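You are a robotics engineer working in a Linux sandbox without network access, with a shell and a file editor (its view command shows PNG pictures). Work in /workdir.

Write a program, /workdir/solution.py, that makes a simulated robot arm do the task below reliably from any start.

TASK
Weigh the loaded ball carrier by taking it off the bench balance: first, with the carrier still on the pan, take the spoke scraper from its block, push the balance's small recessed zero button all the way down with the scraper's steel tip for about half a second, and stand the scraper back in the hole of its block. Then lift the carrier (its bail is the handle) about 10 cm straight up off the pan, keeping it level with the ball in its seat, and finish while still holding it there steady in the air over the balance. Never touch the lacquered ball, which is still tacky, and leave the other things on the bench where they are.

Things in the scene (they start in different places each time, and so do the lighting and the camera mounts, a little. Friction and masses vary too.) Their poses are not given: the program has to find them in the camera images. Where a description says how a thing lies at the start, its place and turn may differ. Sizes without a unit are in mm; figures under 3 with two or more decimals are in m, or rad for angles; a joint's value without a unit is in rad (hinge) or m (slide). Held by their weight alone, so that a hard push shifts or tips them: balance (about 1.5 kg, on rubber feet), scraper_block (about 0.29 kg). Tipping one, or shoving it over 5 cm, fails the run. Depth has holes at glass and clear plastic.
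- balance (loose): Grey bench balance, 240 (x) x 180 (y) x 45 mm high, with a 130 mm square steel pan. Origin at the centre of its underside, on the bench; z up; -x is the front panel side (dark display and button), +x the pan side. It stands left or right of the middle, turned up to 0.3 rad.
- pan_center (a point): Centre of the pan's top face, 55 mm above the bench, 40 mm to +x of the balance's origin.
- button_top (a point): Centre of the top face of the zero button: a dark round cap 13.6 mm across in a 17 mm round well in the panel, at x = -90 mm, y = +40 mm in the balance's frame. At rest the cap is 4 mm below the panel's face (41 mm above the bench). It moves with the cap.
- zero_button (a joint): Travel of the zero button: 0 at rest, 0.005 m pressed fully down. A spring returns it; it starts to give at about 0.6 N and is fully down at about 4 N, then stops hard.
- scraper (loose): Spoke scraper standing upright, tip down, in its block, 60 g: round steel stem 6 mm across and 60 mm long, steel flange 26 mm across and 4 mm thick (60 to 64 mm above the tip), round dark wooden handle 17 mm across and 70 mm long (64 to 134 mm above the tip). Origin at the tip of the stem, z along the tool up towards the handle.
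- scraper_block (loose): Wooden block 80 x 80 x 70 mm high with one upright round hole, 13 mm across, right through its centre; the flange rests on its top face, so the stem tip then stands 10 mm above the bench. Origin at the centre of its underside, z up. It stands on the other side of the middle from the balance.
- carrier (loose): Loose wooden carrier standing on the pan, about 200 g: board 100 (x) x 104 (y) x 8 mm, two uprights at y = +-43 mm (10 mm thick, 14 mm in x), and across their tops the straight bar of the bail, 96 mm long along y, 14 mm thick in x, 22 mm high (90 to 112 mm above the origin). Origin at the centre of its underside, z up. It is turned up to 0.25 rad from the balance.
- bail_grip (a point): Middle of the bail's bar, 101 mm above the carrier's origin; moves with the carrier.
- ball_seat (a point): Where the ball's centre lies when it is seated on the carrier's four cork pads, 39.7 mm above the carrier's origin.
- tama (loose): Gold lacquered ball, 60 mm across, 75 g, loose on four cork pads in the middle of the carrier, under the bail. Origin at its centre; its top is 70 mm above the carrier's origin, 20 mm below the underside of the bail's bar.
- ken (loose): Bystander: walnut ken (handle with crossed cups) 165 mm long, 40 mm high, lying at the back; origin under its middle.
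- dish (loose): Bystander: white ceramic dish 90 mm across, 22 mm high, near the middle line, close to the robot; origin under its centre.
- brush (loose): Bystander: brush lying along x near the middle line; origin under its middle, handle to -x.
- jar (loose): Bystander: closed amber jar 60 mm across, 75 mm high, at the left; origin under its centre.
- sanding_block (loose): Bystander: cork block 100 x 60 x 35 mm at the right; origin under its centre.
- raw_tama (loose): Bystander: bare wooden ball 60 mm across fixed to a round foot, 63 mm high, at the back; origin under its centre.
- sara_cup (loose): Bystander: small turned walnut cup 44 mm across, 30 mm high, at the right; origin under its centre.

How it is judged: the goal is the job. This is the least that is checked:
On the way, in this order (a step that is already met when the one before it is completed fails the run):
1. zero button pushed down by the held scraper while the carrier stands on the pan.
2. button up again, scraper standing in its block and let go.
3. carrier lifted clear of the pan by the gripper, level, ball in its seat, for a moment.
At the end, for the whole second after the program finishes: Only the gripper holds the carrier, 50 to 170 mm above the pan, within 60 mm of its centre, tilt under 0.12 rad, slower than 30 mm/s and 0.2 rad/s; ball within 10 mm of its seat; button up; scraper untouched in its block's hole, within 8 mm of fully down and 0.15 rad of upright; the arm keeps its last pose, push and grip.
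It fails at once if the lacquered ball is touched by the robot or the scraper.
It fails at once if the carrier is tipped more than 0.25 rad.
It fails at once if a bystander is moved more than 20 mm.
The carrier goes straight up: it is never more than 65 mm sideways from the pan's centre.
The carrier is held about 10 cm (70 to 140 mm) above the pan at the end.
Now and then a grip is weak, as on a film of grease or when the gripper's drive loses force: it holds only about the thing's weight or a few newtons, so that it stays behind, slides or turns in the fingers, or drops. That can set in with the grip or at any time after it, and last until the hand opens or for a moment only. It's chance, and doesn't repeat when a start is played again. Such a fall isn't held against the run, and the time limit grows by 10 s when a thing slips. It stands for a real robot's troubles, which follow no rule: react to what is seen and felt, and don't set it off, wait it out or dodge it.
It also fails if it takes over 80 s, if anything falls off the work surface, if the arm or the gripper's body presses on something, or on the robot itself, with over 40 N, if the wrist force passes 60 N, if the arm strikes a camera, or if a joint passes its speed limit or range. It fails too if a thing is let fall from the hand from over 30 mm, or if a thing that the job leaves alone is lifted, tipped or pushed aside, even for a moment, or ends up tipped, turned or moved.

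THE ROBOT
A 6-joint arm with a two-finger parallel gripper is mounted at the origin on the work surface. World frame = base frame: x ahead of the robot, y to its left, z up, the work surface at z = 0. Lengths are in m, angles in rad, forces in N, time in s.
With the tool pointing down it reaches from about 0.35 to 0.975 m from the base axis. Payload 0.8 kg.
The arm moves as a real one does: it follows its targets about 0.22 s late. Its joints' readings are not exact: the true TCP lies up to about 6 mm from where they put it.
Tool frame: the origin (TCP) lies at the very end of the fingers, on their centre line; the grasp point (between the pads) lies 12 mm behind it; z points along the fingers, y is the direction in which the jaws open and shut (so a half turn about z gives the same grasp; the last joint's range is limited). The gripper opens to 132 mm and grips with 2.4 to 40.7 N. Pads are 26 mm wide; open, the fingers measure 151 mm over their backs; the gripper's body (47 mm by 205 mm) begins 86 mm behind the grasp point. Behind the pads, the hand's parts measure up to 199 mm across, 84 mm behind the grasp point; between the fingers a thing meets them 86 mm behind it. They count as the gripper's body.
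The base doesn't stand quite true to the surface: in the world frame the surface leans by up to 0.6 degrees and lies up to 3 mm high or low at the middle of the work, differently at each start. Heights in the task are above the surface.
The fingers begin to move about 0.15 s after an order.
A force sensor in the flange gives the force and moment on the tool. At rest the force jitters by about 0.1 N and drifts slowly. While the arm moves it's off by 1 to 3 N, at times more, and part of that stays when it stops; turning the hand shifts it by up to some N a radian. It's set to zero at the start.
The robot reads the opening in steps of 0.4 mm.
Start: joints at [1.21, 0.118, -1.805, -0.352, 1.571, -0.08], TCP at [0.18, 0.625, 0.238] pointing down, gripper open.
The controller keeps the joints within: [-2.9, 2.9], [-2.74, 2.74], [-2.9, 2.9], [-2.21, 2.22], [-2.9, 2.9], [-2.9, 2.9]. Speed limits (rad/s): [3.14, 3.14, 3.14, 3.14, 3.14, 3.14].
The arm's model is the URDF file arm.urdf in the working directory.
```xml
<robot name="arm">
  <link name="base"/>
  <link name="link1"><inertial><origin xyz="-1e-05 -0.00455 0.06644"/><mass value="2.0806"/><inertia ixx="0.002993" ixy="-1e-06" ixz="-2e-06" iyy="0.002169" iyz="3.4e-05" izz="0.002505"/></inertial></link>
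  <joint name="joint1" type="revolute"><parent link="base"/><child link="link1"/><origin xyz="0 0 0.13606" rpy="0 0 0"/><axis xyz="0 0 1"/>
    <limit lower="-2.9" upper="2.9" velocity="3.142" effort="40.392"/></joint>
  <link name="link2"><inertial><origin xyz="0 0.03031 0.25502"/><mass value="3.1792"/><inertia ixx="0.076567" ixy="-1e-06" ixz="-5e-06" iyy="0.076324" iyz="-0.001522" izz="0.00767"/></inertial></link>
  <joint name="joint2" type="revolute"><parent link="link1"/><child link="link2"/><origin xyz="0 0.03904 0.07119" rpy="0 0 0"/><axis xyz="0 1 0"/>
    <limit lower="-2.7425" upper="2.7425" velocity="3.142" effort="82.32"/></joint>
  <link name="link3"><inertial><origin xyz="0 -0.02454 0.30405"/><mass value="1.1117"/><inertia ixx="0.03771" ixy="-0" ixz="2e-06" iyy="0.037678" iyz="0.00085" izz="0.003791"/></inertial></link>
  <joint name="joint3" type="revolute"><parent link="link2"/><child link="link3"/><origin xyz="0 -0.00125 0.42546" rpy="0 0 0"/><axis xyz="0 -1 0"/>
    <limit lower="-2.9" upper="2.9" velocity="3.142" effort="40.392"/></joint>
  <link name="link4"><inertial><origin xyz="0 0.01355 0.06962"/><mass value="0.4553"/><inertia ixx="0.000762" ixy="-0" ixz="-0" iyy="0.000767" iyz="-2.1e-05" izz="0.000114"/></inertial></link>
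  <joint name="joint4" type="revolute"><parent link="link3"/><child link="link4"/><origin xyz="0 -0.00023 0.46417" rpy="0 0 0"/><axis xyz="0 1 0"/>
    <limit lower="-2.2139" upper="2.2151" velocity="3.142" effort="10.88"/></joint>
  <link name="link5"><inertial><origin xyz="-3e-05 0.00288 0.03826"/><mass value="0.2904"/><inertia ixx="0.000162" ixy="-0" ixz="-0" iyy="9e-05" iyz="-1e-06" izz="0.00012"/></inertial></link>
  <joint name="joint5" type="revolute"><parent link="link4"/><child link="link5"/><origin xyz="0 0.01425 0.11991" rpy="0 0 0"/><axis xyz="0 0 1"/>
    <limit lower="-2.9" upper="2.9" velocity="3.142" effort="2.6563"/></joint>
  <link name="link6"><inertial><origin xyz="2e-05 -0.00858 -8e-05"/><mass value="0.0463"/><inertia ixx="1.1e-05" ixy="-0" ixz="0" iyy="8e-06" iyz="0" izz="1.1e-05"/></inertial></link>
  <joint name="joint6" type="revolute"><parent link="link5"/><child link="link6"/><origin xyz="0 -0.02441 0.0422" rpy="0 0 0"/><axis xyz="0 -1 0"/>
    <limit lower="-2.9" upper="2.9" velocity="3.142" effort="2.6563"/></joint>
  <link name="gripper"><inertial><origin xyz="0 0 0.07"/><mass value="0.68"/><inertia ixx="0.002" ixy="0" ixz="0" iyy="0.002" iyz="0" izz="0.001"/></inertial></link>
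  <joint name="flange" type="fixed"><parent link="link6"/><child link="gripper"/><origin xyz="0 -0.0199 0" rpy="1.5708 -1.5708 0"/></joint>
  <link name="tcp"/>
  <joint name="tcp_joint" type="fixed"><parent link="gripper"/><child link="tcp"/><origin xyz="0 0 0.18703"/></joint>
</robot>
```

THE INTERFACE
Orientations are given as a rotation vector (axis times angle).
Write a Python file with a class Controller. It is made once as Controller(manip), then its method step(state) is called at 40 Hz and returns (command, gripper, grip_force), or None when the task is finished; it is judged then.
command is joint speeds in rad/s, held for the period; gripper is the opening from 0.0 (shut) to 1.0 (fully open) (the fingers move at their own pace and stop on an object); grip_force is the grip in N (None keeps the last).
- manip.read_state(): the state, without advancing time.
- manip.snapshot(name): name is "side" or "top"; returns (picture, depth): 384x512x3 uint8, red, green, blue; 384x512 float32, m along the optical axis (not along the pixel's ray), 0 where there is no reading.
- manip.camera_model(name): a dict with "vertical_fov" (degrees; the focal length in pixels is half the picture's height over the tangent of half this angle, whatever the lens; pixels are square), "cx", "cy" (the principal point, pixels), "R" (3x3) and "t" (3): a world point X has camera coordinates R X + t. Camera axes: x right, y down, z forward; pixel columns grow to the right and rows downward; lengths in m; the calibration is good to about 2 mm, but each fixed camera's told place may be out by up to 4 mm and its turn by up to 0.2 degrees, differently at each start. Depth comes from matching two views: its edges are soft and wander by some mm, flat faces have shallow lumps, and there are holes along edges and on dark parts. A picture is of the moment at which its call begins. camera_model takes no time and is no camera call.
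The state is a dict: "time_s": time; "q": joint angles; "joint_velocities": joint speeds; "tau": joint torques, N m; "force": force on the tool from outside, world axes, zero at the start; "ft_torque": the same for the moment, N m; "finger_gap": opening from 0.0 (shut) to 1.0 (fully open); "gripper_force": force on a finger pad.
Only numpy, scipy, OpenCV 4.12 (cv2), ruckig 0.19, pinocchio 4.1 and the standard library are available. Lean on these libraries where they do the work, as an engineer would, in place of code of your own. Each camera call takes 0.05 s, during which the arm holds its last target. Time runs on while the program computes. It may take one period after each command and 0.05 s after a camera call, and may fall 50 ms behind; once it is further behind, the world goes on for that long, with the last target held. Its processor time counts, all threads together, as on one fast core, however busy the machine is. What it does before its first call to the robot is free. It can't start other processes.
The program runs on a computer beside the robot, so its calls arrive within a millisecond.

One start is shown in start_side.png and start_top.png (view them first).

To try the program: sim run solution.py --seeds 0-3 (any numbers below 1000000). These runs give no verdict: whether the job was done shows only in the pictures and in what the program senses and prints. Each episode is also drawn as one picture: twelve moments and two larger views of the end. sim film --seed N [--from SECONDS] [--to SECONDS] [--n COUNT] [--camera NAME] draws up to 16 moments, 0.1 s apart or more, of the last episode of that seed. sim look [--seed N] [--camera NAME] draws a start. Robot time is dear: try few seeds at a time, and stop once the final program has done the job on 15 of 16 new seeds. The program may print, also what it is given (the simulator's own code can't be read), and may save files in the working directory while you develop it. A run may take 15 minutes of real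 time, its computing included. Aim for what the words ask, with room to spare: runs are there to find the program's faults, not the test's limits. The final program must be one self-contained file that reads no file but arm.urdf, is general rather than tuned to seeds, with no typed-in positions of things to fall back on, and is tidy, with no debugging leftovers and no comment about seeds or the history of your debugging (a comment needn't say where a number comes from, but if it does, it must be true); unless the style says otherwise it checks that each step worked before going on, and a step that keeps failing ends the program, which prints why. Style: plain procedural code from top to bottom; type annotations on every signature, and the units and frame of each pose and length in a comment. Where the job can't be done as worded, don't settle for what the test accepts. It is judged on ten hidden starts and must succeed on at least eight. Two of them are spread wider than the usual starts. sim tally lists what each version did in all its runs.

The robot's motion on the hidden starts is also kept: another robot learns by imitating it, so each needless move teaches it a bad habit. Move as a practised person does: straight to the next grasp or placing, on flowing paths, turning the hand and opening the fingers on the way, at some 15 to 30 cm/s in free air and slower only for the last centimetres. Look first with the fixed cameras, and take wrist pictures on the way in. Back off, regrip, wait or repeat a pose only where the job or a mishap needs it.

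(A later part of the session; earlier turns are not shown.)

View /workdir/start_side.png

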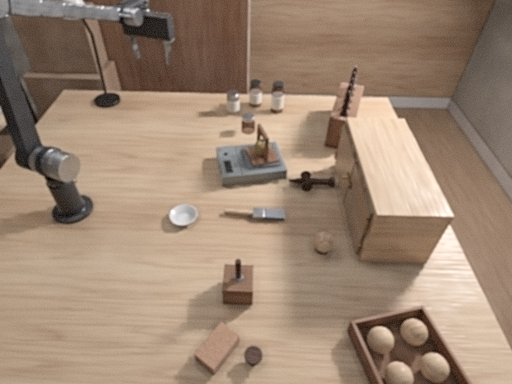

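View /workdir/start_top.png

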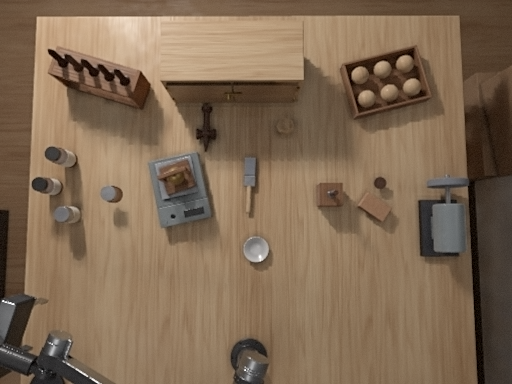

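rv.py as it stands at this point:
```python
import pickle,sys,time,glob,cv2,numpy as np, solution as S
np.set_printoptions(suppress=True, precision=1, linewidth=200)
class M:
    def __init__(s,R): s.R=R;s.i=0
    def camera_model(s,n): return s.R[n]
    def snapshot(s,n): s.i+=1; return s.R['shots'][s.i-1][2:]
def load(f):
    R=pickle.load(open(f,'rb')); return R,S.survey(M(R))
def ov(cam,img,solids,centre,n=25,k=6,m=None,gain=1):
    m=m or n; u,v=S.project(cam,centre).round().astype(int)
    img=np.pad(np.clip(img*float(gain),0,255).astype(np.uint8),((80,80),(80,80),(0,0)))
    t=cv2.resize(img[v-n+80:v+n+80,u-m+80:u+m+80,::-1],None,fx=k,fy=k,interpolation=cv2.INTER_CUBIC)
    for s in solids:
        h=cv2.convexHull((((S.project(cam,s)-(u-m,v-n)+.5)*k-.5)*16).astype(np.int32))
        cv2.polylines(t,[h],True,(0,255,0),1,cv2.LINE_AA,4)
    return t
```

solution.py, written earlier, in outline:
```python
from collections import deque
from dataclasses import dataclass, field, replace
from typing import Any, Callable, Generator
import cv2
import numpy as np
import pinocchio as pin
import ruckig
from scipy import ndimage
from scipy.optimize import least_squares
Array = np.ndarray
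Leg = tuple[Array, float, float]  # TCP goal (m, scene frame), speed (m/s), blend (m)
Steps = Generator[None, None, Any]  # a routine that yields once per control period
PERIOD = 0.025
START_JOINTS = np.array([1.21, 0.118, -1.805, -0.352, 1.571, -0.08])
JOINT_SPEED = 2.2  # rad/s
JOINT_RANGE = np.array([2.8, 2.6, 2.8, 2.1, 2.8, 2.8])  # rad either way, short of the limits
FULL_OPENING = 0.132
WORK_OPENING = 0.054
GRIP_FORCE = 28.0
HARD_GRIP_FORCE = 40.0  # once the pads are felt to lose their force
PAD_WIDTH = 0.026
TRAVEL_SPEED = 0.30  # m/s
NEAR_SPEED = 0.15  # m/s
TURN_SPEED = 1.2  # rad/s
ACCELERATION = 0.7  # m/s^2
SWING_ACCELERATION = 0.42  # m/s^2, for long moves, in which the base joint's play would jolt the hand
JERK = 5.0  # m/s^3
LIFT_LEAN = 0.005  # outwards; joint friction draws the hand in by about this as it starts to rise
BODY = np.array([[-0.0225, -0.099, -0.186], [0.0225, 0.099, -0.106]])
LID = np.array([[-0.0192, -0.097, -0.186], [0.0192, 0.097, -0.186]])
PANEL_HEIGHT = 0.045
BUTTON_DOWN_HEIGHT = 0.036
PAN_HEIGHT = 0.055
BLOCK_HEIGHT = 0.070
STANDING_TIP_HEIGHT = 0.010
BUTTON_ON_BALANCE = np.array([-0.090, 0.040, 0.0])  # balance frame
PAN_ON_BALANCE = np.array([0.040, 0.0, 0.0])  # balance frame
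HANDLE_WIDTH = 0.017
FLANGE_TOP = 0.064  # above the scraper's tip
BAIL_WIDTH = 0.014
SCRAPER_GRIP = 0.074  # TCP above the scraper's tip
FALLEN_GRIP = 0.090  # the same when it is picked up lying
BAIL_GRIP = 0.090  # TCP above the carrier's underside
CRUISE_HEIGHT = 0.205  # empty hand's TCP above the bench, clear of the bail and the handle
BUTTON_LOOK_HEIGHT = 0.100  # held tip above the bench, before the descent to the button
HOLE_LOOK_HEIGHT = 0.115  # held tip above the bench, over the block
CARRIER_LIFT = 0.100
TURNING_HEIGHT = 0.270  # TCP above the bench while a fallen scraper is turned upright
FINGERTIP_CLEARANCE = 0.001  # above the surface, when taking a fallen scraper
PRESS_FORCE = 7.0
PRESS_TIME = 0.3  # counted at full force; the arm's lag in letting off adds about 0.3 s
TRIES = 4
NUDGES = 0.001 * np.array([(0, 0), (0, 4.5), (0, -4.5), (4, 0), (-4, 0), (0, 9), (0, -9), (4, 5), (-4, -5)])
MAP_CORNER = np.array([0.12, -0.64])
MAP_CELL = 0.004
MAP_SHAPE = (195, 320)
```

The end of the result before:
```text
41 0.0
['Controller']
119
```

```bash
cd /workdir && mv solution_new.py solution.py && sim run solution.py --seeds 200-203
```

```text
seed 200: ran (24.64 s, 0.19 s of it while the program computed)
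  peaks (forces smoothed over 0.04 s; joint_speed as a share of its limit): {'wrist_N': 12.32, 'joint_speed': 0.24}
  printed:
    balance zeroed, carrier held above the pan
seed 201: ran (22.87 s, 0.19 s of it while the program computed)
  peaks (forces smoothed over 0.04 s; joint_speed as a share of its limit): {'wrist_N': 13.6, 'joint_speed': 0.28}
  printed:
    balance zeroed, carrier held above the pan
seed 202: ran (23.67 s, 0.17 s of it while the program computed)
  peaks (forces smoothed over 0.04 s; joint_speed as a share of its limit): {'wrist_N': 12.96, 'joint_speed': 0.29}
  printed:
    balance zeroed, carrier held above the pan
seed 203: ran (24.06 s, 0.13 s of it while the program computed)
  peaks (forces smoothed over 0.04 s; joint_speed as a share of its limit): {'wrist_N': 11.37, 'joint_speed': 0.25}
  printed:
    balance zeroed, carrier held above the pan
seed 200 drawn, picture: /workdir/pics/film_68_200.png
seed 201 drawn, picture: /workdir/pics/film_68_201.png
seed 202 drawn, picture: /workdir/pics/film_68_202.png
seed 203 drawn, picture: /workdir/pics/film_68_203.png
4 run
```

View /workdir/pics/film_68_200.png

View /workdir/pics/film_68_201.png

View /workdir/pics/film_68_202.png

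View /workdir/pics/film_68_203.png

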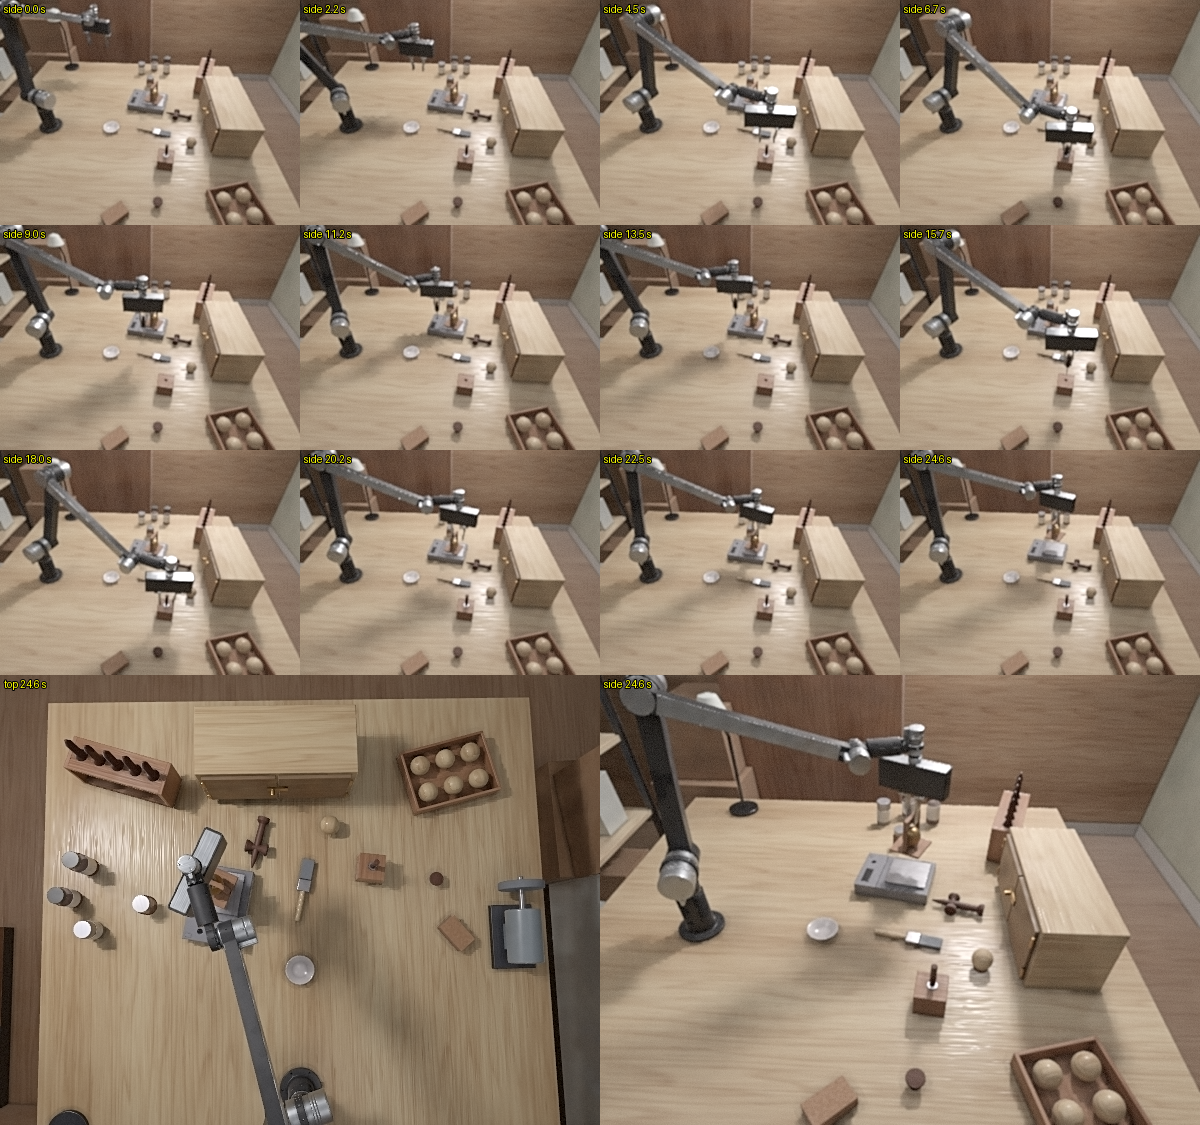

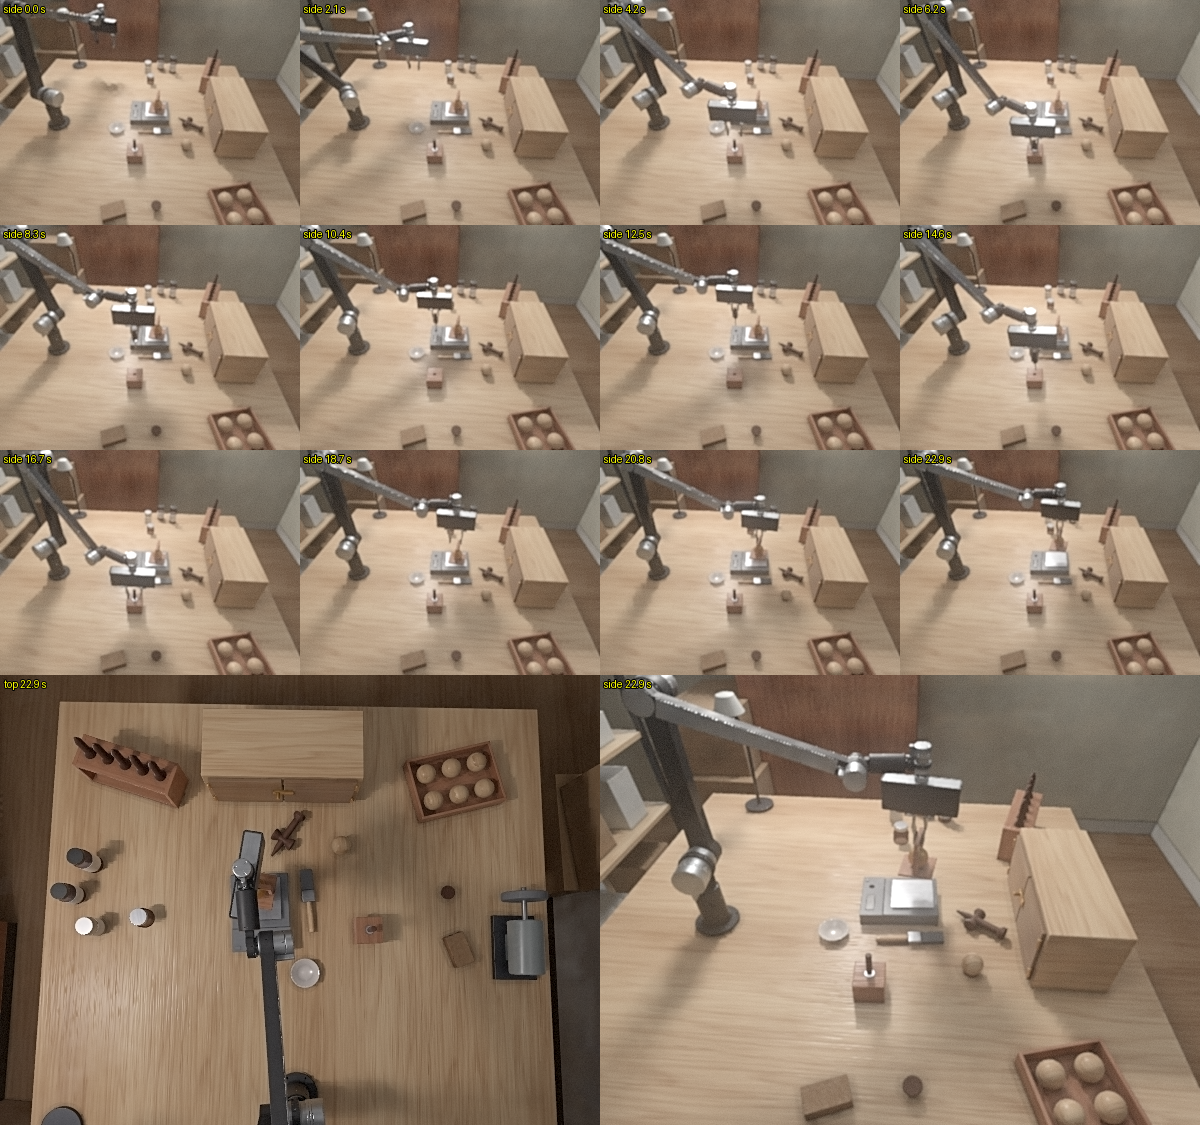

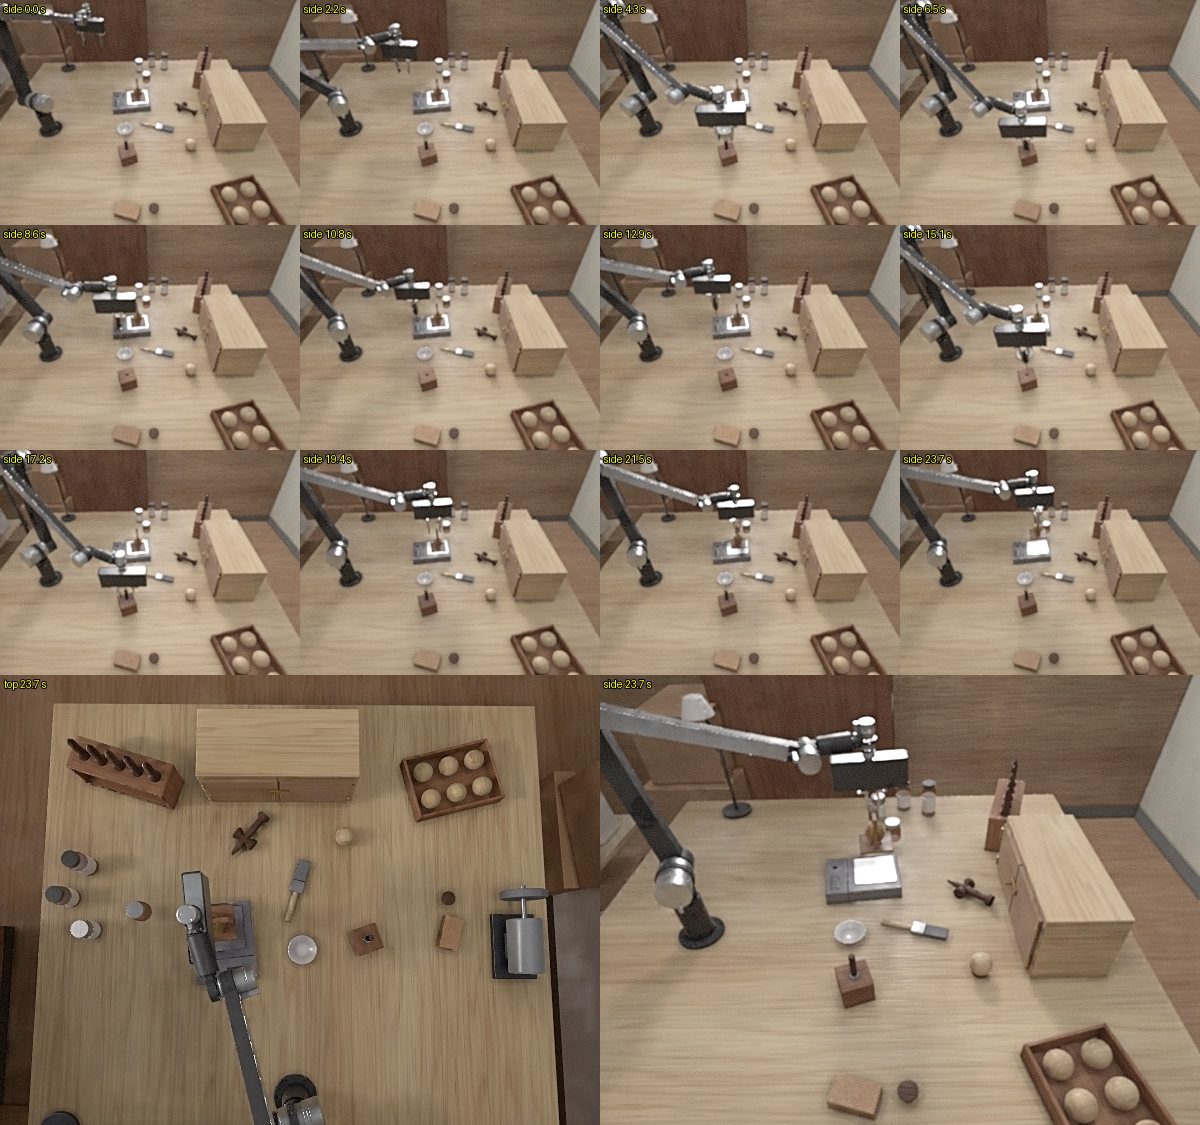

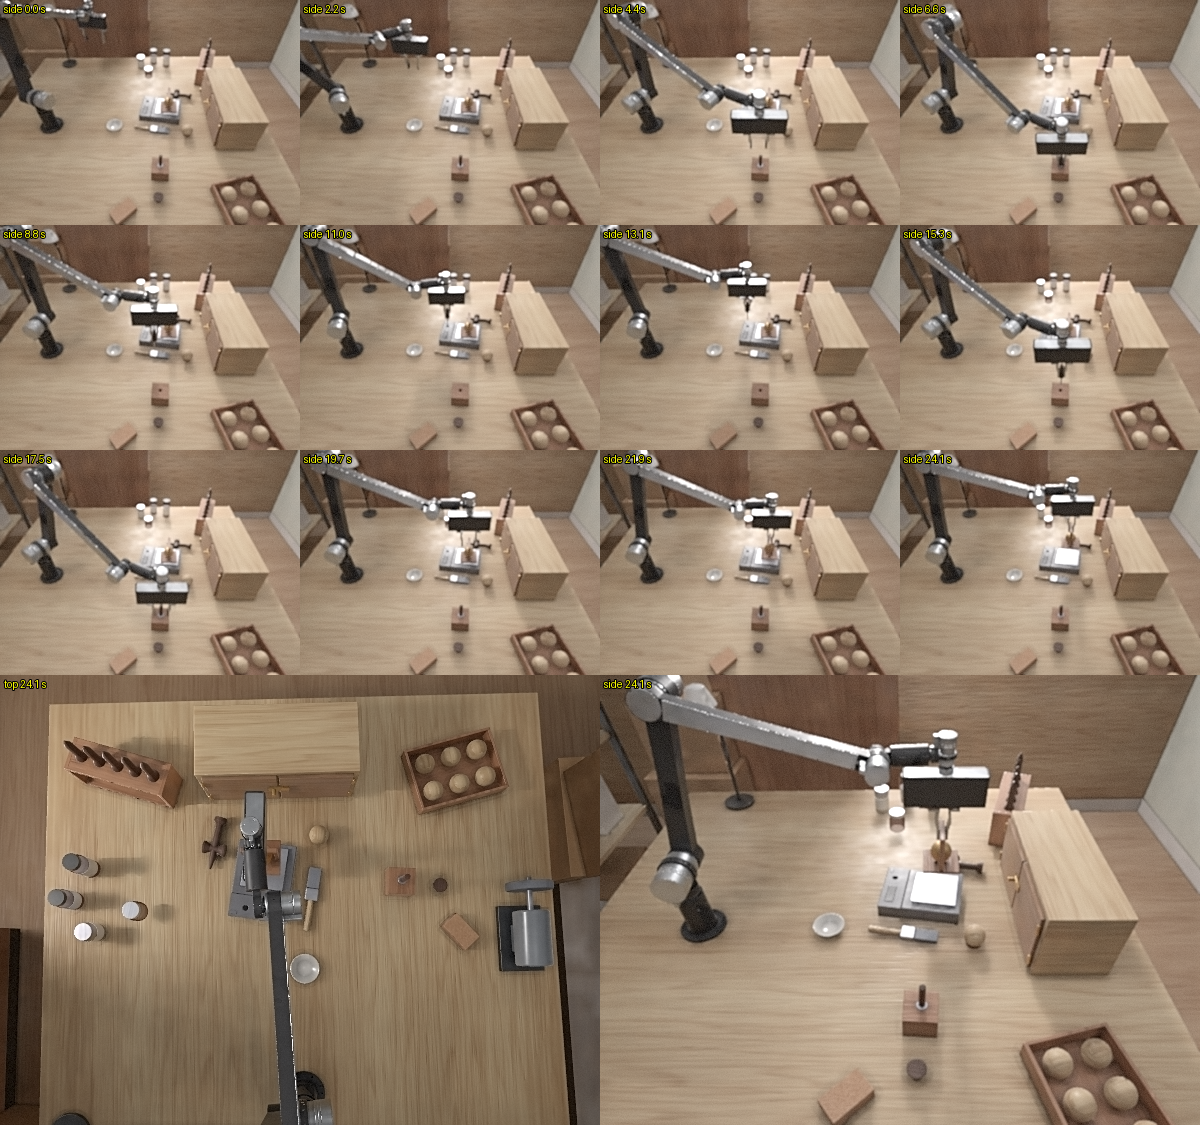

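```bash
cd /workdir && sim run solution.py --seeds 204-209
```

```bash
cd /workdir && cat > t20.py <<'E'
from rv import *
from solution import *
class M2:
    def __init__(s,d): s.d=d
    def camera_model(s,n): return s.d[n+'_m']
    def snapshot(s,n): return s.d[n][0]
r=[]
for f in sorted(glob.glob('starts/s*')):
    m=M2(pickle.load(open(f,'rb'))); sc=survey(m); c=point_cloud(sc.top,m.snapshot('top')[1])
    c=c[(c[:,0]>.72)&(c[:,0]<1.1)&(abs(c[:,1])<.2)&(c[:,2]>.11)]
    c=c[np.hypot(*(c[:,:2]-sc.carrier[:2]).T)>.08]
    r.append((np.percentile(c[:,0],1),np.percentile(c[:,2],95),sc.hole[0],sc.hole[1],sc.carrier[0],sc.carrier[1]))
r=np.array(r); print(r.min(0).round(3),r.max(0).round(3))
E
python t20.py
```

```text
seed 204: ran (24.57 s, 0.24 s of it while the program computed)
  peaks (forces smoothed over 0.04 s; joint_speed as a share of its limit): {'wrist_N': 13.12, 'joint_speed': 0.25}
  printed:
    balance zeroed, carrier held above the pan
seed 205: ran (24.62 s, 0.2 s of it while the program computed)
  peaks (forces smoothed over 0.04 s; joint_speed as a share of its limit): {'wrist_N': 12.81, 'joint_speed': 0.26}
  printed:
    balance zeroed, carrier held above the pan
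seed 206: ran (24.41 s, 0.21 s of it while the program computed)
  peaks (forces smoothed over 0.04 s; joint_speed as a share of its limit): {'wrist_N': 10.23, 'joint_speed': 0.24}
  printed:
    balance zeroed, carrier held above the pan
seed 207: ran (22.29 s, 0.14 s of it while the program computed)
  peaks (forces smoothed over 0.04 s; joint_speed as a share of its limit): {'wrist_N': 13.77, 'joint_speed': 0.25}
  printed:
    balance zeroed, carrier held above the pan
seed 208: ran (23.56 s, 0.18 s of it while the program computed)
  peaks (forces smoothed over 0.04 s; joint_speed as a share of its limit): {'wrist_N': 12.77, 'joint_speed': 0.37}
  printed:
    balance zeroed, carrier held above the pan
seed 209: ran (22.07 s, 0.2 s of it while the program computed)
  peaks (forces smoothed over 0.04 s; joint_speed as a share of its limit): {'wrist_N': 12.1, 'joint_speed': 0.21}
  printed:
    balance zeroed, carrier held above the pan
seed 204 drawn, picture: /workdir/pics/film_74_204.png
seed 205 drawn, picture: /workdir/pics/film_74_205.png
seed 206 drawn, picture: /workdir/pics/film_74_206.png
seed 207 drawn, picture: /workdir/pics/film_74_207.png
seed 208 drawn, picture: /workdir/pics/film_74_208.png
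seed 209 drawn, picture: /workdir/pics/film_74_209.png
6 run
```

```text
[ 0.9  0.2  0.4 -0.4  0.4 -0.3] [0.9 0.2 0.7 0.3 0.7 0.4]
```

```bash
cd /workdir && python - <<'E'
import cv2,numpy as np
ims=[cv2.imread(f'pics/film_74_{s}.png')[675:,600:] for s in range(204,210)]
cv2.imwrite('pics/ends_a.png',np.vstack([np.hstack(ims[:3]),np.hstack(ims[3:])]))
E
```

View /workdir/pics/ends_a.png

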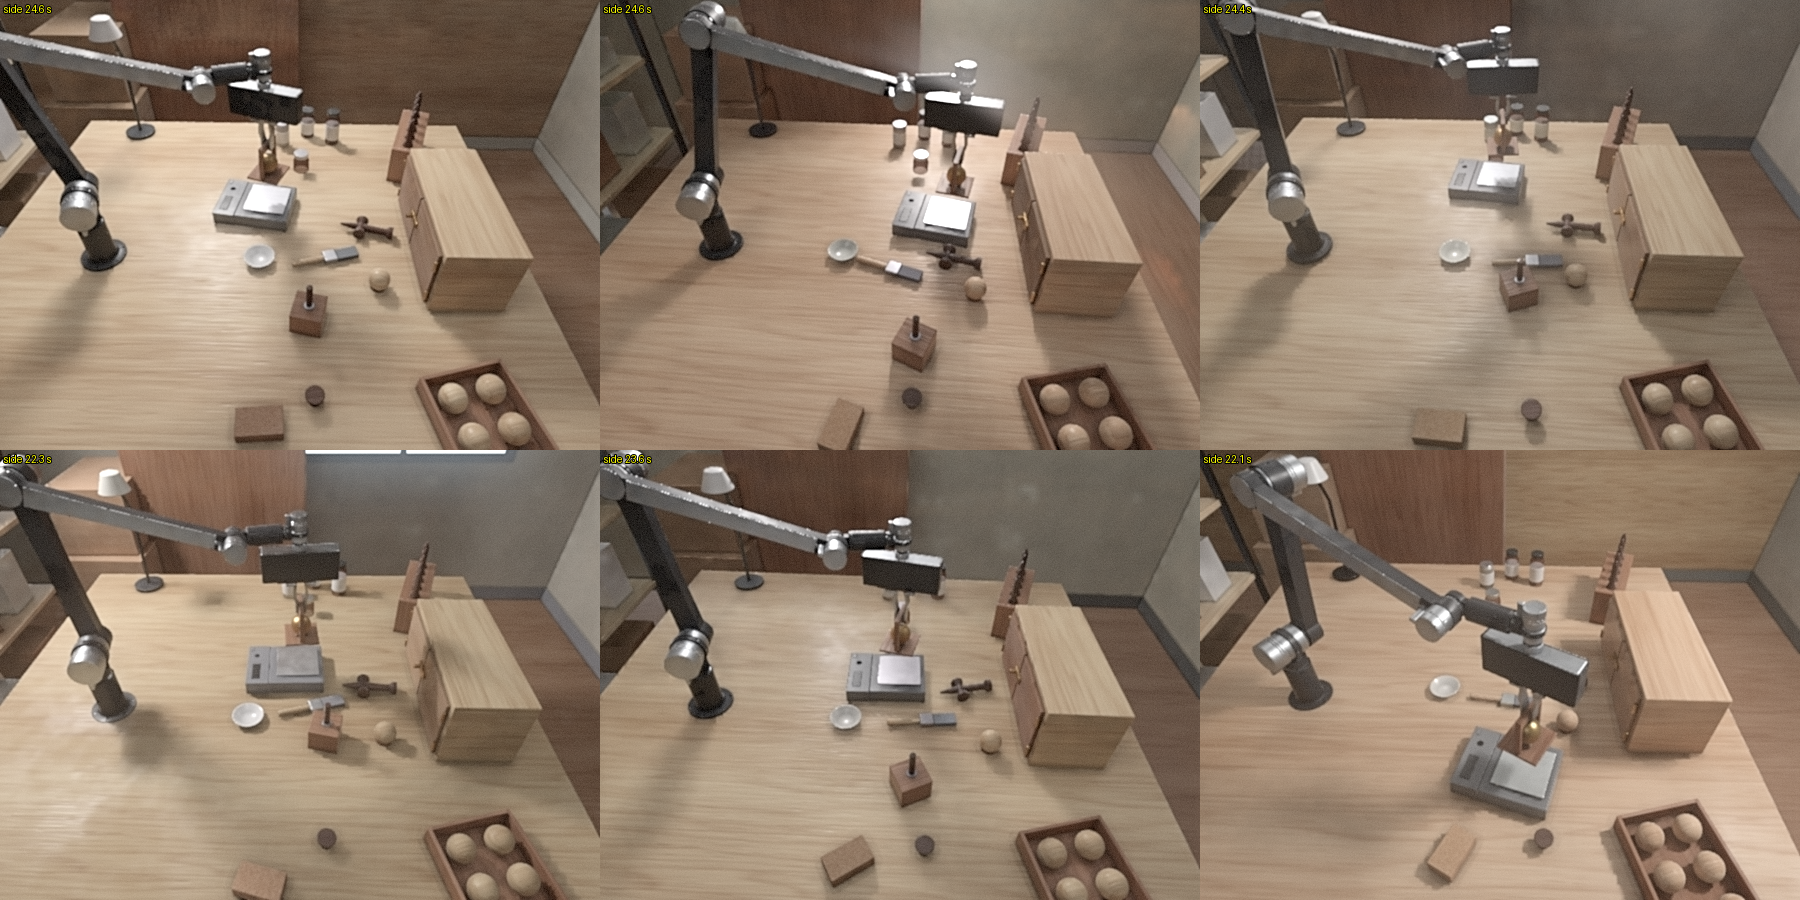

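View /workdir/pics/film_74_209.png

```bash
cd /workdir && sim run solution.py --seeds 210-215; sim tally | tail -3
```

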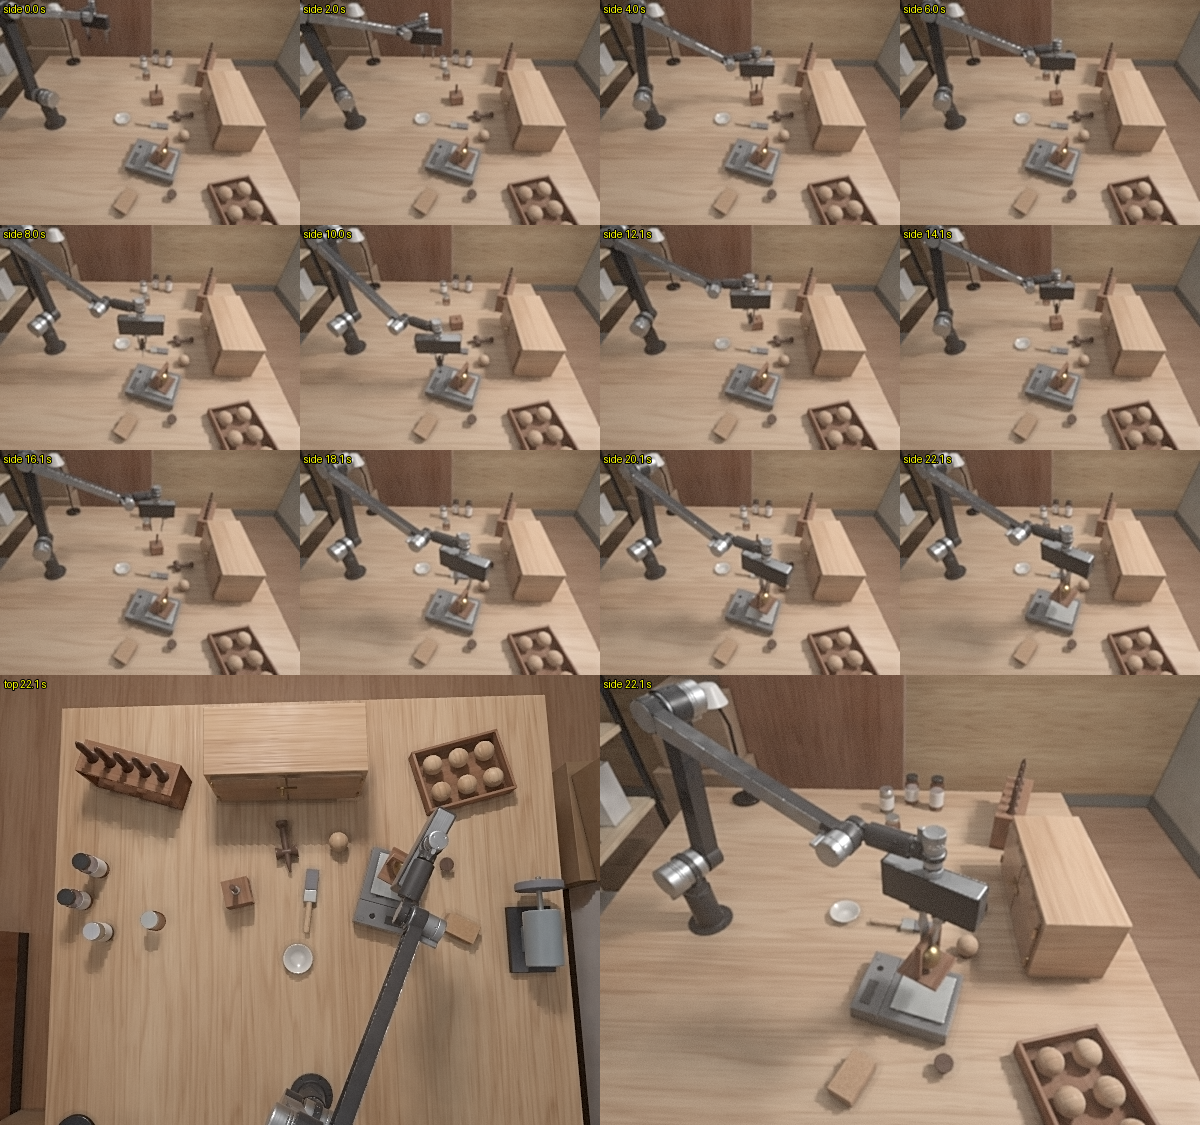

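```text
seed 210: ran (21.23 s, 0.16 s of it while the program computed)
  peaks (forces smoothed over 0.04 s; joint_speed as a share of its limit): {'wrist_N': 13.98, 'joint_speed': 0.22}
  printed:
    balance zeroed, carrier held above the pan
seed 211: ran (25.24 s, 0.19 s of it while the program computed)
  peaks (forces smoothed over 0.04 s; joint_speed as a share of its limit): {'wrist_N': 12.63, 'joint_speed': 0.29}
  printed:
    balance zeroed, carrier held above the pan
seed 212: ran (29.41 s, 0.21 s of it while the program computed)
  peaks (forces smoothed over 0.04 s; joint_speed as a share of its limit): {'wrist_N': 11.2, 'joint_speed': 0.24}
  printed:
    the scraper is slipping: setting it back for a new grip
    balance zeroed, carrier held above the pan
seed 213: ran (22.37 s, 0.22 s of it while the program computed)
  peaks (forces smoothed over 0.04 s; joint_speed as a share of its limit): {'wrist_N': 12.77, 'joint_speed': 0.21}
  printed:
    balance zeroed, carrier held above the pan
seed 214: ran (24.67 s, 0.15 s of it while the program computed)
  peaks (forces smoothed over 0.04 s; joint_speed as a share of its limit): {'wrist_N': 13.43, 'joint_speed': 0.26}
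  printed:
    balance zeroed, carrier held above the pan
seed 215: ran (23.92 s, 0.22 s of it while the program computed)
  peaks (forces smoothed over 0.04 s; joint_speed as a share of its limit): {'wrist_N': 13.55, 'joint_speed': 0.25}
  printed:
    balance zeroed, carrier held above the pan
seed 210 drawn, picture: /workdir/pics/film_80_210.png
seed 211 drawn, picture: /workdir/pics/film_80_211.png
seed 212 drawn, picture: /workdir/pics/film_80_212.png
seed 213 drawn, picture: /workdir/pics/film_80_213.png
seed 214 drawn, picture: /workdir/pics/film_80_214.png
seed 215 drawn, picture: /workdir/pics/film_80_215.png
6 run
version 13, devD.py: 1 runs, on seeds 15; peak wrist force 29 N, highest fall 124 mm, largest shift of a thing to be left alone 0 mm
version 14, devE.py: 2 runs, on seeds 16-17; peak wrist force 13 N, highest fall 76 mm, largest shift of a thing to be left alone 5 mm
version 15, solution.py as it stands: 16 runs, on seeds 200-215; peak wrist force 14 N, highest fall 4 mm, largest shift of a thing to be left alone 0 mm
```

```bash
cd /workdir && python - <<'E'
import cv2,numpy as np
ims=[cv2.imread(f'pics/film_80_{s}.png')[675:] for s in range(210,216)]
cv2.imwrite('pics/ends_b.png',np.vstack(ims[:3]));cv2.imwrite('pics/ends_c.png',np.vstack(ims[3:]))
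E
```

View /workdir/pics/ends_b.png

View /workdir/pics/ends_c.png

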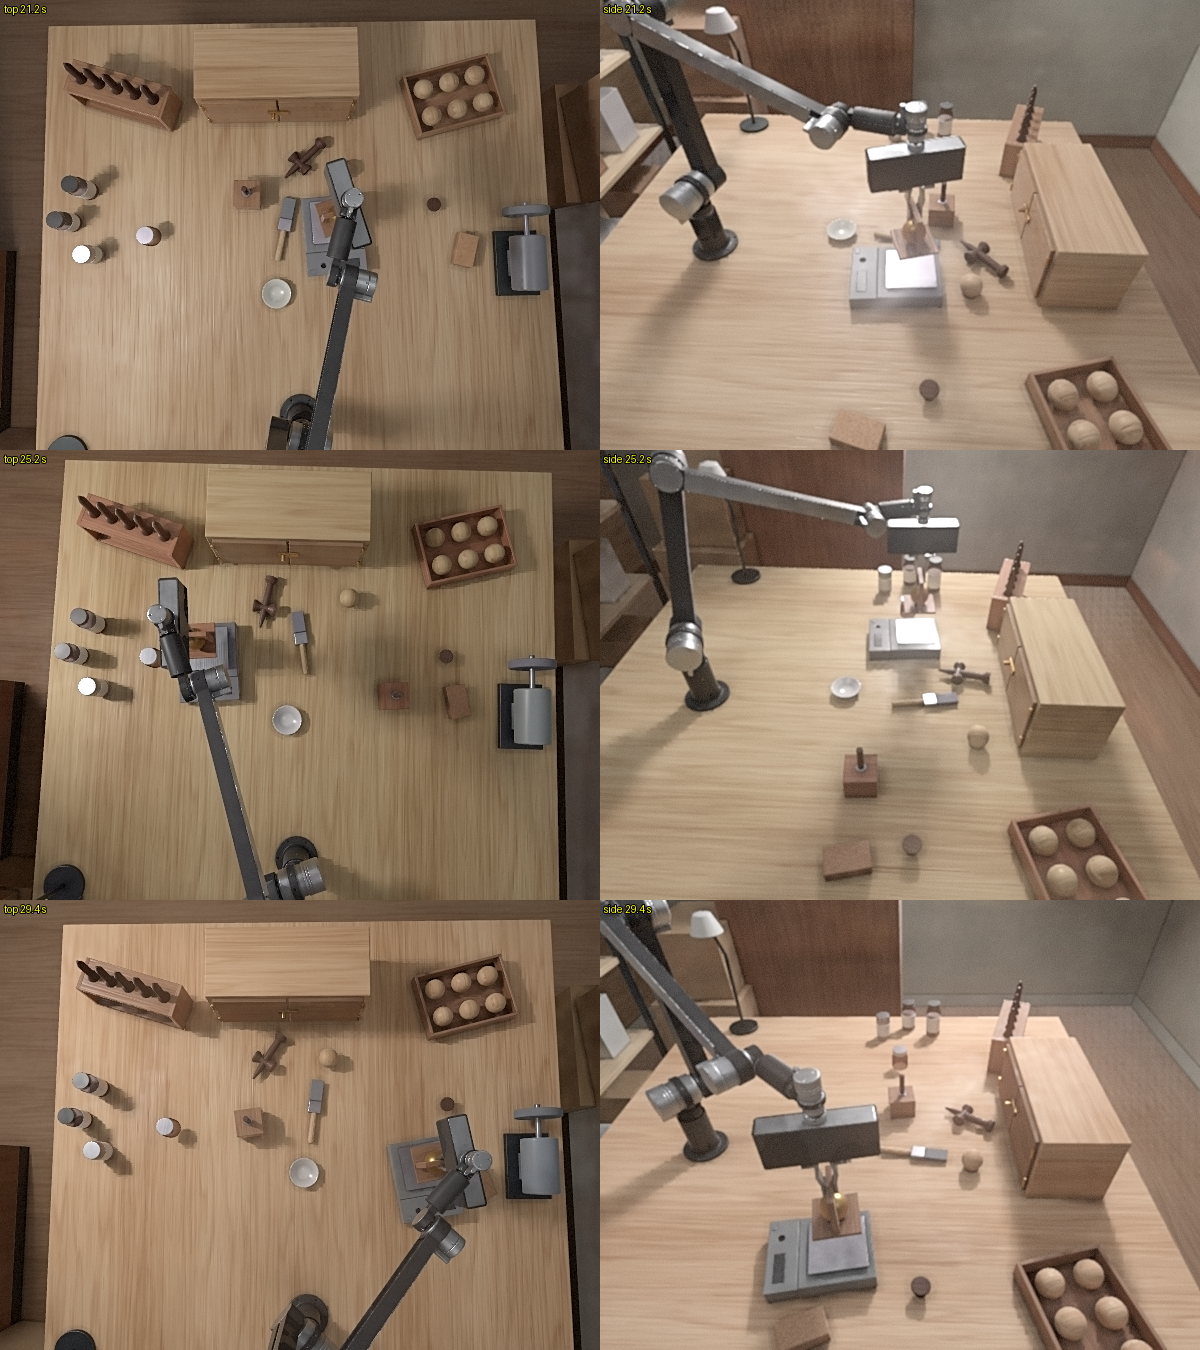

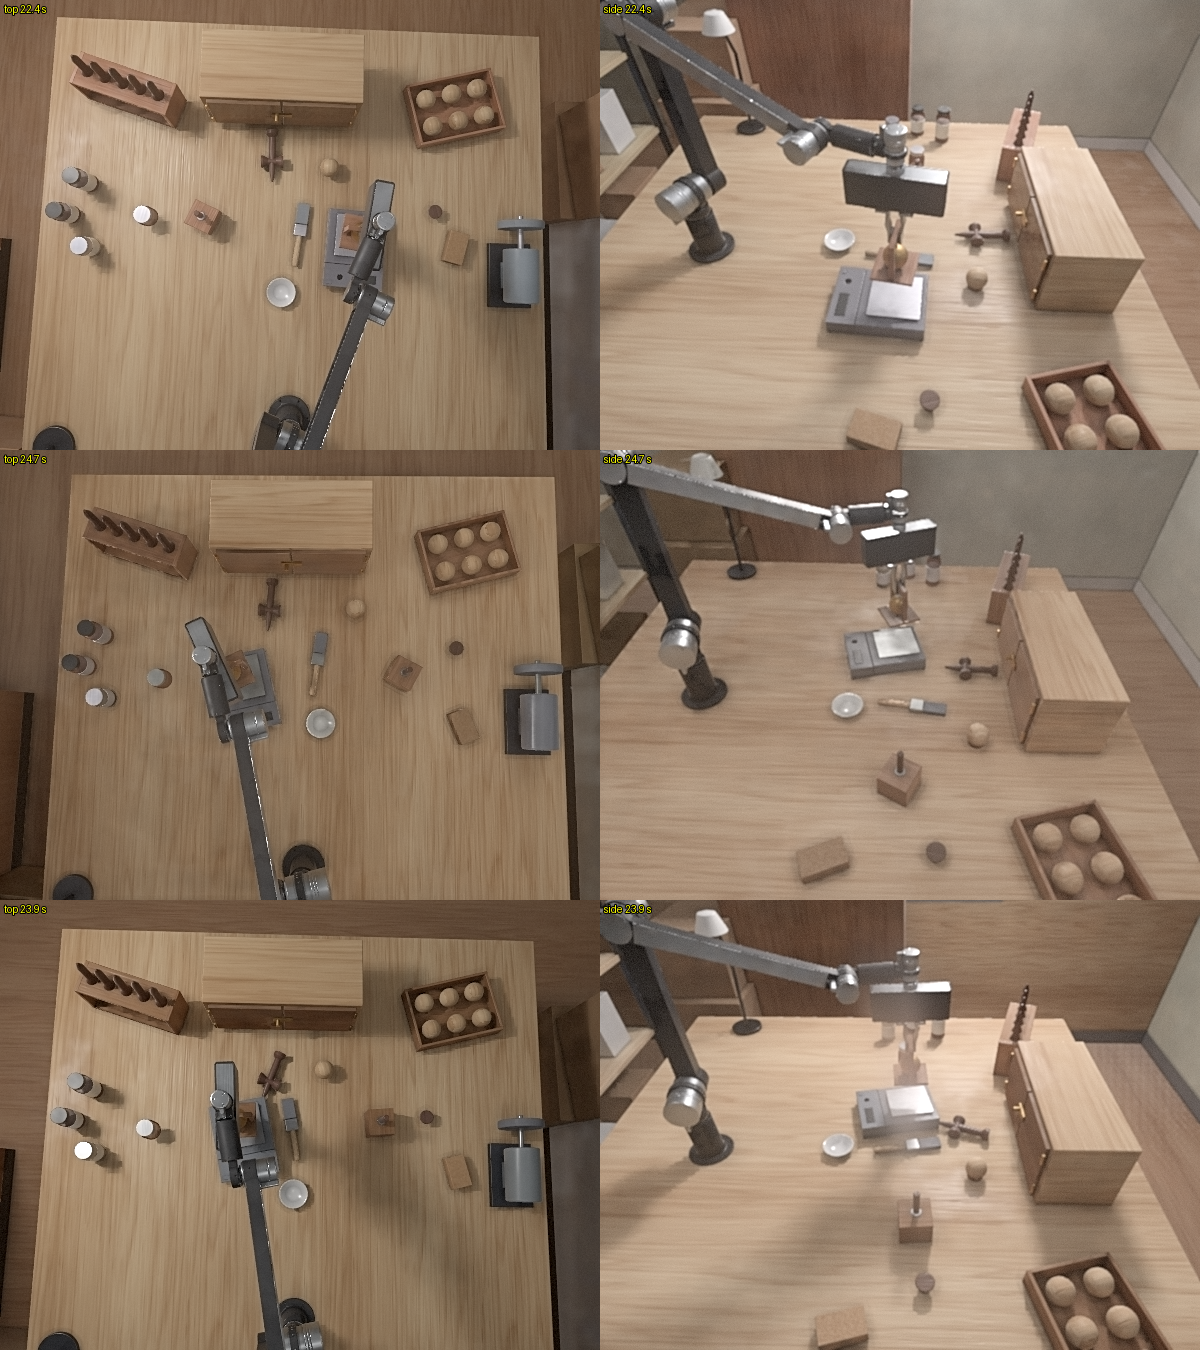

